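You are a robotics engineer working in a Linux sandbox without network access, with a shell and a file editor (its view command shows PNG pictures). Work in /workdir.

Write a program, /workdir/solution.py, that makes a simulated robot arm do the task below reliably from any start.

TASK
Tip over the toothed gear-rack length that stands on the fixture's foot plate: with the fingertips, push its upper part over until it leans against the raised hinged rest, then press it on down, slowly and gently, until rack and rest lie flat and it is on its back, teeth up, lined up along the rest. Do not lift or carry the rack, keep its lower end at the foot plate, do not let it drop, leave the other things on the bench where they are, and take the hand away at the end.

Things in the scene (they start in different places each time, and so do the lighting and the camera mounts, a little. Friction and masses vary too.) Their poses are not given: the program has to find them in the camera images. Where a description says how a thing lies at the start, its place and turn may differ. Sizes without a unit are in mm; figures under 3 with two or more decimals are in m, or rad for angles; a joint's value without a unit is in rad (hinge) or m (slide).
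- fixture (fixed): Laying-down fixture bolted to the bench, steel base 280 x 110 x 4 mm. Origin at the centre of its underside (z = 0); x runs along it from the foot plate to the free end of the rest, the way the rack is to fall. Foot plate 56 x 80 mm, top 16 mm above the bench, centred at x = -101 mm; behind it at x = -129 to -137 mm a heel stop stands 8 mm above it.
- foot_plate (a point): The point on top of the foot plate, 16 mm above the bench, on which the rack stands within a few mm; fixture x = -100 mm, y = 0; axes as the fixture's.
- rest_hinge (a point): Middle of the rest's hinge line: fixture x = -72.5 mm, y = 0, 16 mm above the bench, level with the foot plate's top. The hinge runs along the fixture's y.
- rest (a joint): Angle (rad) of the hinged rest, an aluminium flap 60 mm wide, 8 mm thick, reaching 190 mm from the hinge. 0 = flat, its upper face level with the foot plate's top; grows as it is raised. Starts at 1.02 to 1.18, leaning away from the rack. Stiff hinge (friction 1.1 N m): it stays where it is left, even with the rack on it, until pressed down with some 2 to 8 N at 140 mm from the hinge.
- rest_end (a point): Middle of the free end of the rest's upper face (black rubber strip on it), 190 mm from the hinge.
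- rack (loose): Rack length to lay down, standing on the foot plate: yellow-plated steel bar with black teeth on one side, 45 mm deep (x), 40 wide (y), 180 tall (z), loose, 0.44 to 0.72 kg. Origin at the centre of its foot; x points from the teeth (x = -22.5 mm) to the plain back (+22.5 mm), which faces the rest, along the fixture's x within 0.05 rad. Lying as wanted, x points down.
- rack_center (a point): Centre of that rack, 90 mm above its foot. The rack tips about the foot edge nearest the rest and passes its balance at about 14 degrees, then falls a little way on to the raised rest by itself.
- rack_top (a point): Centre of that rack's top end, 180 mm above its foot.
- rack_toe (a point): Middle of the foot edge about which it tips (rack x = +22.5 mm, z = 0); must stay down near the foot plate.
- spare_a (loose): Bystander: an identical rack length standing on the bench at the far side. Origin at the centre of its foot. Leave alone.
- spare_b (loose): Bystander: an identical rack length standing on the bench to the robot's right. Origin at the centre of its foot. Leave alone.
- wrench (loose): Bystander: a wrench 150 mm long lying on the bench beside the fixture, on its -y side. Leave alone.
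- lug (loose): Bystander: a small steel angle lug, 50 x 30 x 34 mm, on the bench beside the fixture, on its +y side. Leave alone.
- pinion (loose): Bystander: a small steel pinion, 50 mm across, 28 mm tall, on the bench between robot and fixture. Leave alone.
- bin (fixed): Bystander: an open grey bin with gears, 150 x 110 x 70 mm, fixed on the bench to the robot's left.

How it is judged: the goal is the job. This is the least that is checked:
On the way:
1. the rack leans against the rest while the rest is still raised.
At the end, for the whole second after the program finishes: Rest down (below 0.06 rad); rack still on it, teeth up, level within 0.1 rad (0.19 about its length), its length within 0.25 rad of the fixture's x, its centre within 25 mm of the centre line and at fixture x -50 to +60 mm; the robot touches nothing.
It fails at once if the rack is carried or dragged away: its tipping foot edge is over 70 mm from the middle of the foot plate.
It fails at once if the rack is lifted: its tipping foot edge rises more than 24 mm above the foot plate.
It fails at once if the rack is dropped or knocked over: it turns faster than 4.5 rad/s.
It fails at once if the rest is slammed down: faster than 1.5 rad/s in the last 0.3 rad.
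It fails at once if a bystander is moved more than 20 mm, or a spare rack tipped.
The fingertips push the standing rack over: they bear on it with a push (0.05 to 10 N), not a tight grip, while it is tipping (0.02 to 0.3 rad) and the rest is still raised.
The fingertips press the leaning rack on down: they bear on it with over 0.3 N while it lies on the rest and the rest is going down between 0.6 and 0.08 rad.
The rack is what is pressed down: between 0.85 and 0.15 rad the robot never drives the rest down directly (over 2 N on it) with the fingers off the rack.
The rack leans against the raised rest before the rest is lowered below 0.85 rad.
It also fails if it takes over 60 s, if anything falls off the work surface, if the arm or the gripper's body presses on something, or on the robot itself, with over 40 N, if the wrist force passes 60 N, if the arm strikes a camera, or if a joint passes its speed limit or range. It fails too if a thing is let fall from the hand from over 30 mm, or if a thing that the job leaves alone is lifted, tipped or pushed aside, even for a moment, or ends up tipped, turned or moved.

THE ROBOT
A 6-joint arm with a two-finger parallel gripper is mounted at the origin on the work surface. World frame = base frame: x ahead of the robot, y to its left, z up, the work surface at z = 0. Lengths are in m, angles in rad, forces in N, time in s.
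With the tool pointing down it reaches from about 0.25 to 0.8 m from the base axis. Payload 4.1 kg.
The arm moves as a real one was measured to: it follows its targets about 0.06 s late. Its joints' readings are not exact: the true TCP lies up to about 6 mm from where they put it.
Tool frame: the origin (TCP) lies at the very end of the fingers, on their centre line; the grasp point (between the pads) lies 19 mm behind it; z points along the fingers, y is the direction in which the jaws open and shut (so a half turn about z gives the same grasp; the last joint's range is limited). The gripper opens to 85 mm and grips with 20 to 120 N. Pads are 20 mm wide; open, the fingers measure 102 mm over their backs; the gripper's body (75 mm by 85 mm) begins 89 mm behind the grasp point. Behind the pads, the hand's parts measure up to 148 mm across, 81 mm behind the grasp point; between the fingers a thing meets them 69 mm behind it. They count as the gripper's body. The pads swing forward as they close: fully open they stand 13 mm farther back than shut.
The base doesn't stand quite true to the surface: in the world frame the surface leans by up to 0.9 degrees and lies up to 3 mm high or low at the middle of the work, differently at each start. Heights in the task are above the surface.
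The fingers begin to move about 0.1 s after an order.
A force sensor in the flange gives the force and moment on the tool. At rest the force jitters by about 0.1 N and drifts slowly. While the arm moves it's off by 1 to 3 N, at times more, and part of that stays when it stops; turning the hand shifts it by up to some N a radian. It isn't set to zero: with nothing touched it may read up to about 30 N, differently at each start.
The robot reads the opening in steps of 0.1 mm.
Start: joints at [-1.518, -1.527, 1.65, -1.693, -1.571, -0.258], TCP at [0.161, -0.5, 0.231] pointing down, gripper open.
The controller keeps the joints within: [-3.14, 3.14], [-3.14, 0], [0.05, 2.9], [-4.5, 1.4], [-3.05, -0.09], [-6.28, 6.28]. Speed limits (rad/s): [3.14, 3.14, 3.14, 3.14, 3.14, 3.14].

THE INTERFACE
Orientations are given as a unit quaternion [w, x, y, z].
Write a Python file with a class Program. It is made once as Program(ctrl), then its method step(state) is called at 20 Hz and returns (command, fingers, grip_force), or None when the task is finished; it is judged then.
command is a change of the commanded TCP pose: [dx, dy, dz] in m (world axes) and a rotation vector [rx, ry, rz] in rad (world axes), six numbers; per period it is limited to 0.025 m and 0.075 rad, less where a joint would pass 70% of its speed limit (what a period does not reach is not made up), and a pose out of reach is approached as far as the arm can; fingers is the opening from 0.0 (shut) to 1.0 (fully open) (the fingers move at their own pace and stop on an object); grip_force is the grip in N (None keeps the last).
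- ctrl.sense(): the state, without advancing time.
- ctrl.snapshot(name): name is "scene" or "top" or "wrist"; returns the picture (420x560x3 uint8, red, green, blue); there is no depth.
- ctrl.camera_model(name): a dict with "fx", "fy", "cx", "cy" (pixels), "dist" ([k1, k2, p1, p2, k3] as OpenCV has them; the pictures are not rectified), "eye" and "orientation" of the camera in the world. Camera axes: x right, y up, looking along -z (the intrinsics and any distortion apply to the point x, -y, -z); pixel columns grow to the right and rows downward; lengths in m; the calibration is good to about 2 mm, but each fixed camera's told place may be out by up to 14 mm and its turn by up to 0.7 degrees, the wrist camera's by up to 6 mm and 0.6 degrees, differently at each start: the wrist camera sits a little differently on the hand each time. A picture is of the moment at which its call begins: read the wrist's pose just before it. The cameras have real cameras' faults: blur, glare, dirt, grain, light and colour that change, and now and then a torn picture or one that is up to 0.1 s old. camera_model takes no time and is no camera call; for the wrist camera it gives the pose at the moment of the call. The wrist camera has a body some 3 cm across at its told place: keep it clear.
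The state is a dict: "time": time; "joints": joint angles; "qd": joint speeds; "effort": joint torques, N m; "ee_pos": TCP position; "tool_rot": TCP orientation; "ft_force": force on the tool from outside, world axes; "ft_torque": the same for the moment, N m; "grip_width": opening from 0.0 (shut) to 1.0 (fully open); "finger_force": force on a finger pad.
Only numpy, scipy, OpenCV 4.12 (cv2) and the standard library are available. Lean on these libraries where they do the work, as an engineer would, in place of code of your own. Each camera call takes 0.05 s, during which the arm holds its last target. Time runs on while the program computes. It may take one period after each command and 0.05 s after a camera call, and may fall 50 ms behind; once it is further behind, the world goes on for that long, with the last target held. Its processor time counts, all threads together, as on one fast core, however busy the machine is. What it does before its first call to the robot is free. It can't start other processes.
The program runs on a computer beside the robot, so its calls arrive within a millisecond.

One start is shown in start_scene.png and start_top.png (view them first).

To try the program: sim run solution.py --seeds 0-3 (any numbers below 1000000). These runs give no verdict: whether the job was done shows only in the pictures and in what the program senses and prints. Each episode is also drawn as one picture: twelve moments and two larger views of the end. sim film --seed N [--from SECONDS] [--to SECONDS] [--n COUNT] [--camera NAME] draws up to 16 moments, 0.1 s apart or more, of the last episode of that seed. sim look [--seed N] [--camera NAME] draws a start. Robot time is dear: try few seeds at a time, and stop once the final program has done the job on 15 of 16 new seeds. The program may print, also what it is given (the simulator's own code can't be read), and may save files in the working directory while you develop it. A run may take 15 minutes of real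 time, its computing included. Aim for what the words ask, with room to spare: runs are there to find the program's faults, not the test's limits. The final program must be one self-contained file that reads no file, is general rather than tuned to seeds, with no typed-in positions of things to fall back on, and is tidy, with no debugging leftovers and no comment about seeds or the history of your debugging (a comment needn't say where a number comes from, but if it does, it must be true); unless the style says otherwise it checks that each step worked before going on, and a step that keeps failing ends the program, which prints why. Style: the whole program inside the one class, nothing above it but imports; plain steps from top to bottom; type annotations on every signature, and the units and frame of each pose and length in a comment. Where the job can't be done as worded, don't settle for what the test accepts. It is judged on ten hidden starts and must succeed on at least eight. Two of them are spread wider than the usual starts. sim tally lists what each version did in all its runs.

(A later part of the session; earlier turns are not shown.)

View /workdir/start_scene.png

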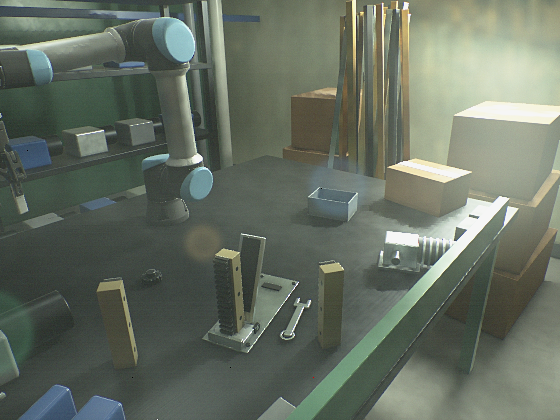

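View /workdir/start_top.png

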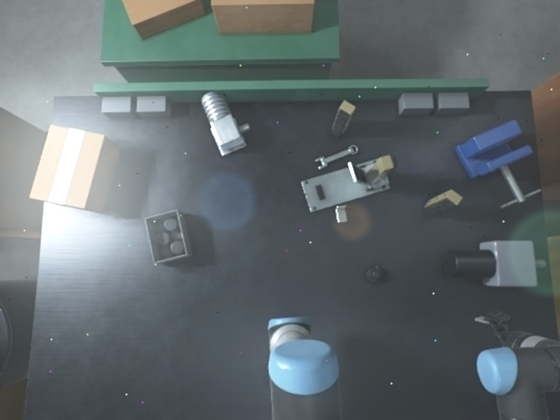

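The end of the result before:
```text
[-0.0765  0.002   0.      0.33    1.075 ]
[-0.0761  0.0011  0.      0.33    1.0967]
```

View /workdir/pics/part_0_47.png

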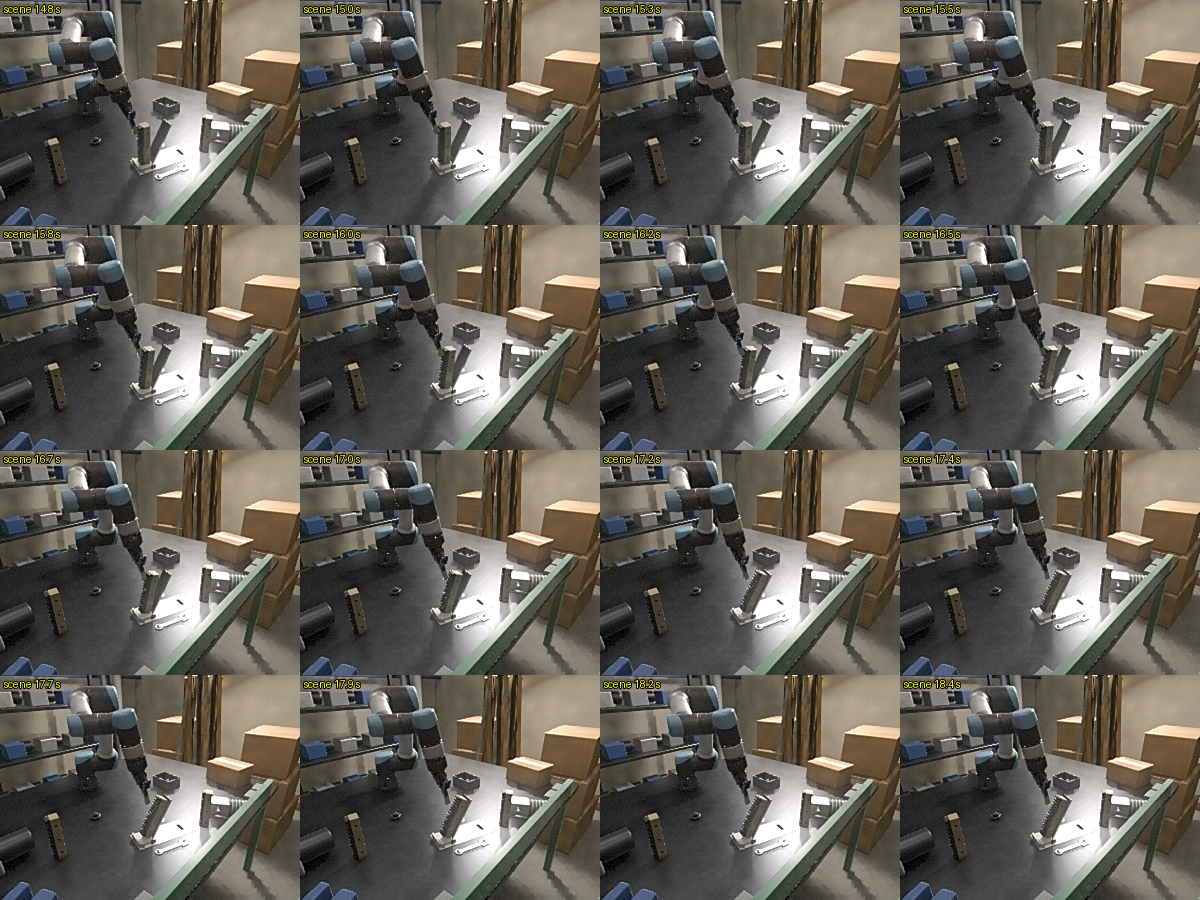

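```bash
cd /workdir; sim run solution.py --seeds 1000-1003; sim run solution.py --seeds 1004-1007
```

```text
seed 1000: ran (37.76 s, 5.61 s of it while the program computed)
  peaks (forces smoothed over 0.04 s; joint_speed as a share of its limit): {'wrist_N': 8.36, 'joint_speed': 0.48}
  printed:
    Done: the rack lies teeth up on the lowered rest and the hand is clear.
seed 1001: ran (36.77 s, 4.77 s of it while the program computed)
  peaks (forces smoothed over 0.04 s; joint_speed as a share of its limit): {'wrist_N': 9.68, 'joint_speed': 0.4}
  printed:
    Done: the rack lies teeth up on the lowered rest and the hand is clear.
seed 1002: ran (35.28 s, 3.57 s of it while the program computed)
  peaks (forces smoothed over 0.04 s; joint_speed as a share of its limit): {'wrist_N': 8.47, 'joint_speed': 0.43}
  printed:
    Done: the rack lies teeth up on the lowered rest and the hand is clear.
seed 1003: ran (35.13 s, 3.88 s of it while the program computed)
  peaks (forces smoothed over 0.04 s; joint_speed as a share of its limit): {'wrist_N': 9.72, 'joint_speed': 0.43}
  printed:
    Done: the rack lies teeth up on the lowered rest and the hand is clear.
seed 1000 drawn, picture: /workdir/pics/film_12_1000.png
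seed 1001 drawn, picture: /workdir/pics/film_12_1001.png
seed 1002 drawn, picture: /workdir/pics/film_12_1002.png
seed 1003 drawn, picture: /workdir/pics/film_12_1003.png
4 run
seed 1004: ran (36.23 s, 4.08 s of it while the program computed)
  peaks (forces smoothed over 0.04 s; joint_speed as a share of its limit): {'wrist_N': 8.28, 'joint_speed': 0.42}
  printed:
    Done: the rack lies teeth up on the lowered rest and the hand is clear.
seed 1005: ran (35.88 s, 3.82 s of it while the program computed)
  peaks (forces smoothed over 0.04 s; joint_speed as a share of its limit): {'wrist_N': 8.4, 'joint_speed': 0.42}
  printed:
    Done: the rack lies teeth up on the lowered rest and the hand is clear.
seed 1006: ran (35.07 s, 3.82 s of it while the program computed)
  peaks (forces smoothed over 0.04 s; joint_speed as a share of its limit): {'wrist_N': 8.41, 'joint_speed': 0.45}
  printed:
    Done: the rack lies teeth up on the lowered rest and the hand is clear.
seed 1007: ran (36.32 s, 4.12 s of it while the program computed)
  peaks (forces smoothed over 0.04 s; joint_speed as a share of its limit): {'wrist_N': 7.41, 'joint_speed': 0.45}
  printed:
    Done: the rack lies teeth up on the lowered rest and the hand is clear.
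seed 1004 drawn, picture: /workdir/pics/film_16_1004.png
seed 1005 drawn, picture: /workdir/pics/film_16_1005.png
seed 1006 drawn, picture: /workdir/pics/film_16_1006.png
seed 1007 drawn, picture: /workdir/pics/film_16_1007.png
4 run
```

```bash
cd /workdir; cat > dev/sheet.py <<'E'
import cv2,numpy as np,glob,sys
T=[]
for s in range(int(sys.argv[1]),int(sys.argv[2])+1):
    i=cv2.imread(glob.glob(f'pics/film_*_{s}.png')[0])
    t=np.hstack([np.vstack([i[0:225,0:300],i[225:450,600:900]]),np.vstack([i[225:450,900:1200],i[450:675,900:1200]]),i[675:1125,130:480]])
    cv2.putText(t,str(s),(610,440),0,.8,(0,255,255),2); T.append(t)
cv2.imwrite('m.png',np.vstack([np.hstack(T[k:k+2]) for k in range(0,len(T),2)]))
E
python3 dev/sheet.py 1000 1007
```

View /workdir/m.png

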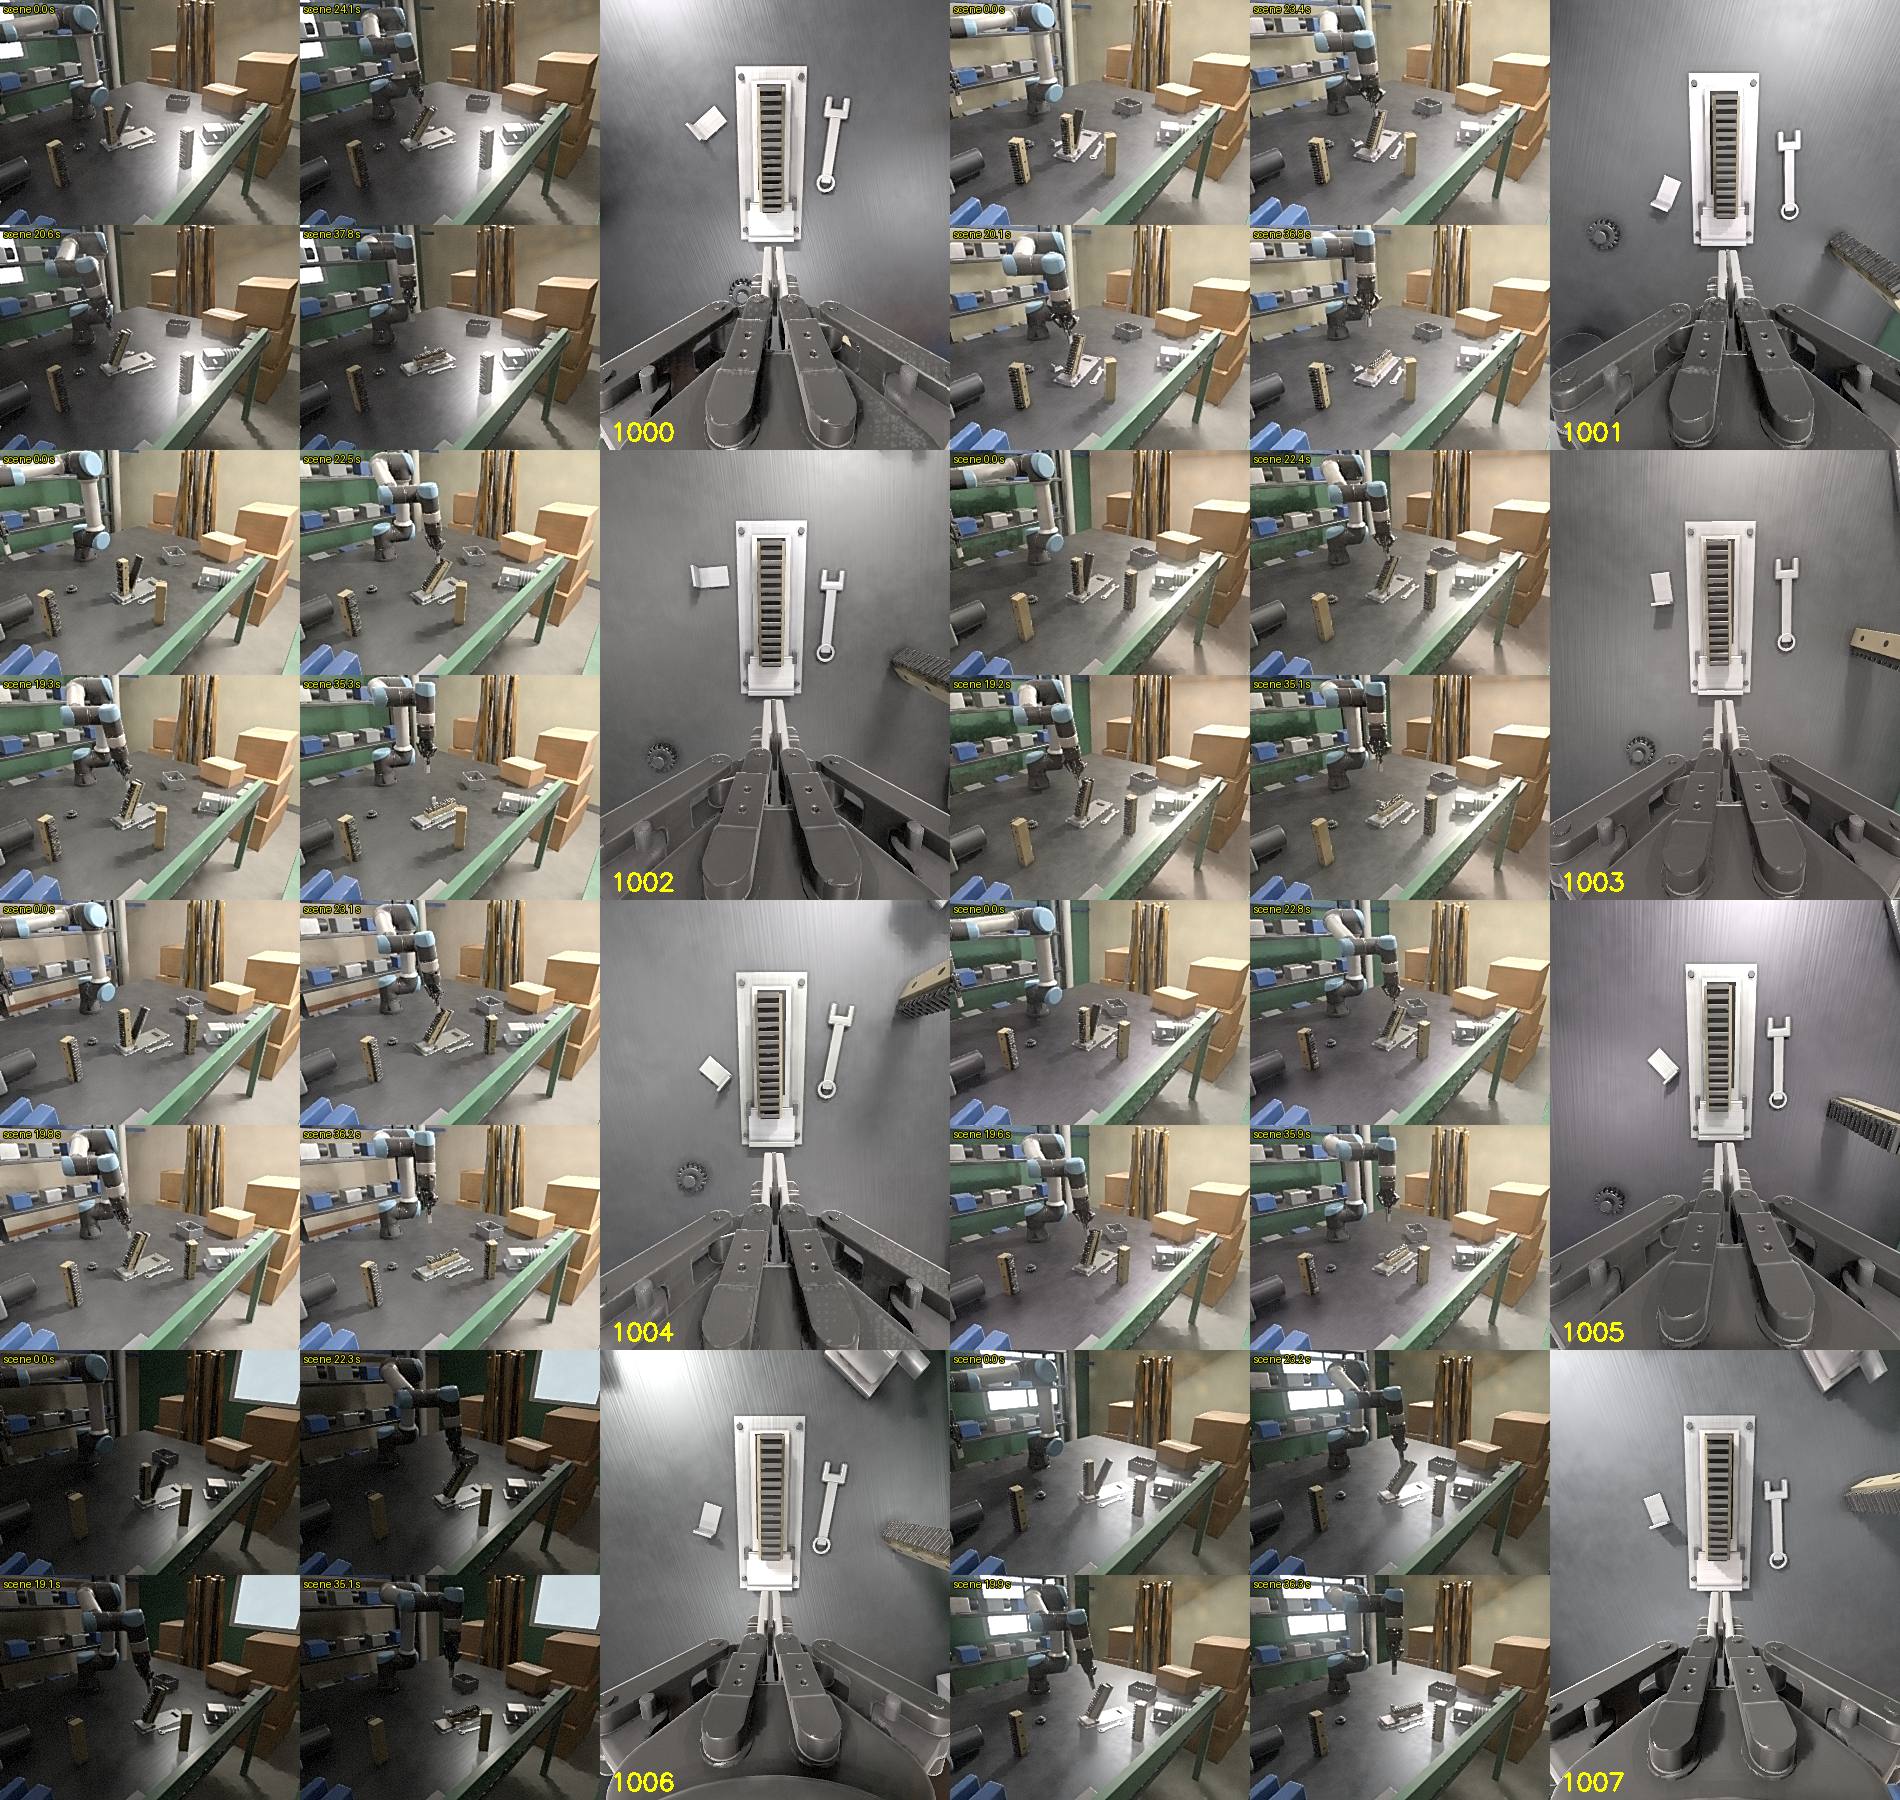

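```bash
cd /workdir; sim run solution.py --seeds 1008-1011 | grep -v drawn; sim run solution.py --seeds 1012-1015 | grep -v drawn; python3 dev/sheet.py 1008 1015; sim tally
```

View /workdir/m.png

```text
seed 1008: ran (36.35 s, 4.5 s of it while the program computed)
  peaks (forces smoothed over 0.04 s; joint_speed as a share of its limit): {'wrist_N': 8.24, 'joint_speed': 0.43}
  printed:
    Done: the rack lies teeth up on the lowered rest and the hand is clear.
seed 1009: ran (35.95 s, 3.85 s of it while the program computed)
  peaks (forces smoothed over 0.04 s; joint_speed as a share of its limit): {'wrist_N': 6.6, 'joint_speed': 0.44}
  printed:
    Done: the rack lies teeth up on the lowered rest and the hand is clear.
seed 1010: ran (35.54 s, 3.79 s of it while the program computed)
  peaks (forces smoothed over 0.04 s; joint_speed as a share of its limit): {'wrist_N': 7.36, 'joint_speed': 0.43}
  printed:
    Done: the rack lies teeth up on the lowered rest and the hand is clear.
seed 1011: ran (34.92 s, 3.27 s of it while the program computed)
  peaks (forces smoothed over 0.04 s; joint_speed as a share of its limit): {'wrist_N': 6.25, 'joint_speed': 0.46}
  printed:
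    Done: the rack lies teeth up on the lowered rest and the hand is clear.
4 run
seed 1012: ran (35.79 s, 4.34 s of it while the program computed)
  peaks (forces smoothed over 0.04 s; joint_speed as a share of its limit): {'wrist_N': 8.57, 'joint_speed': 0.43}
  printed:
    Done: the rack lies teeth up on the lowered rest and the hand is clear.
seed 1013: ran (36.13 s, 3.67 s of it while the program computed)
  peaks (forces smoothed over 0.04 s; joint_speed as a share of its limit): {'wrist_N': 9.16, 'joint_speed': 0.44}
  printed:
    Done: the rack lies teeth up on the lowered rest and the hand is clear.
seed 1014: ran (36.45 s, 4.2 s of it while the program computed)
  peaks (forces smoothed over 0.04 s; joint_speed as a share of its limit): {'wrist_N': 8.22, 'joint_speed': 0.44}
  printed:
    Done: the rack lies teeth up on the lowered rest and the hand is clear.
seed 1015: ran (35.87 s, 3.62 s of it while the program computed)
  peaks (forces smoothed over 0.04 s; joint_speed as a share of its limit): {'wrist_N': 7.35, 'joint_speed': 0.49}
  printed:
    Done: the rack lies teeth up on the lowered rest and the hand is clear.
4 run
version 1, dev/probe0.py: 1 runs, on seeds 1; peak wrist force 0 N, highest fall 0 mm, largest shift of a thing to be left alone 0 mm
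version 2, dev/probe1.py: 1 runs, on seeds 4; peak wrist force 2 N, highest fall 0 mm, largest shift of a thing to be left alone 0 mm
version 3, dev/logged.py: 1 runs, on seeds 4; peak wrist force 8 N, highest fall 0 mm, largest shift of a thing to be left alone 0 mm
version 4, dev/logged.py: 3 runs, on seeds 9-11; peak wrist force 12 N, highest fall 0 mm, largest shift of a thing to be left alone 0 mm
version 5, dev/short.py: 1 runs, on seeds 60; peak wrist force 8 N, highest fall 0 mm, largest shift of a thing to be left alone 0 mm
version 6, dev/logged.py: 1 runs, on seeds 47; peak wrist force 7 N, highest fall 0 mm, largest shift of a thing to be left alone 0 mm
version 7, solution.py as it stands: 16 runs, on seeds 1000-1015; peak wrist force 10 N, highest fall 0 mm, largest shift of a thing to be left alone 0 mm
```

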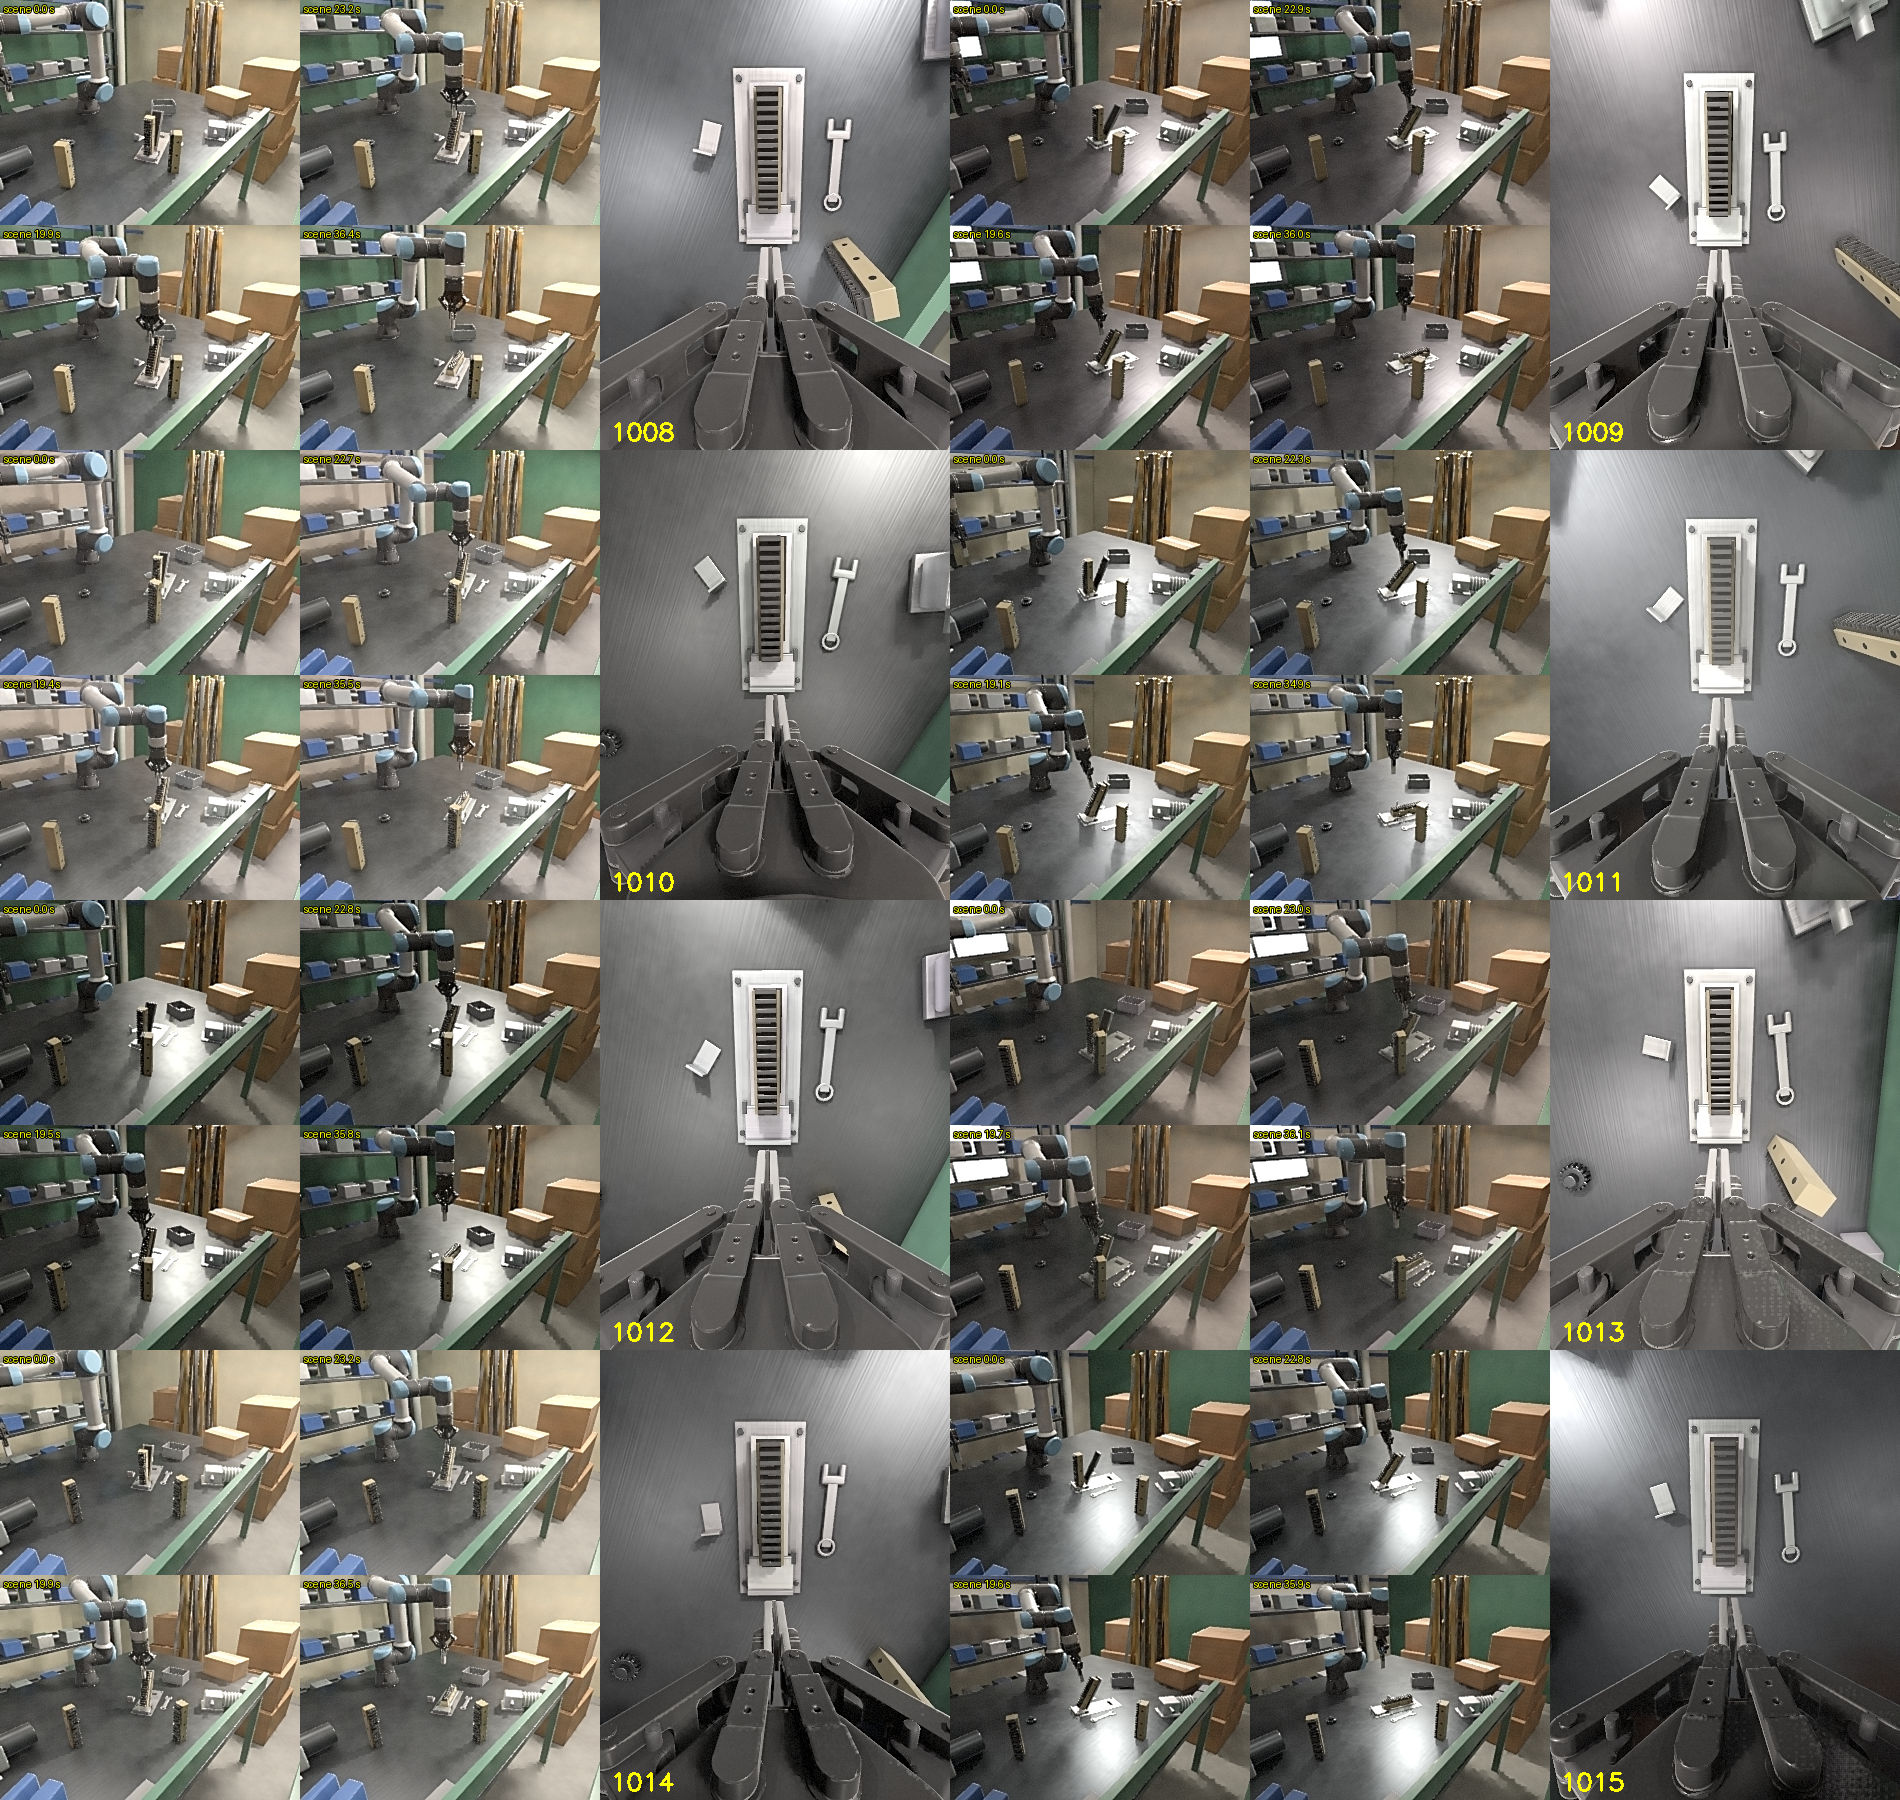

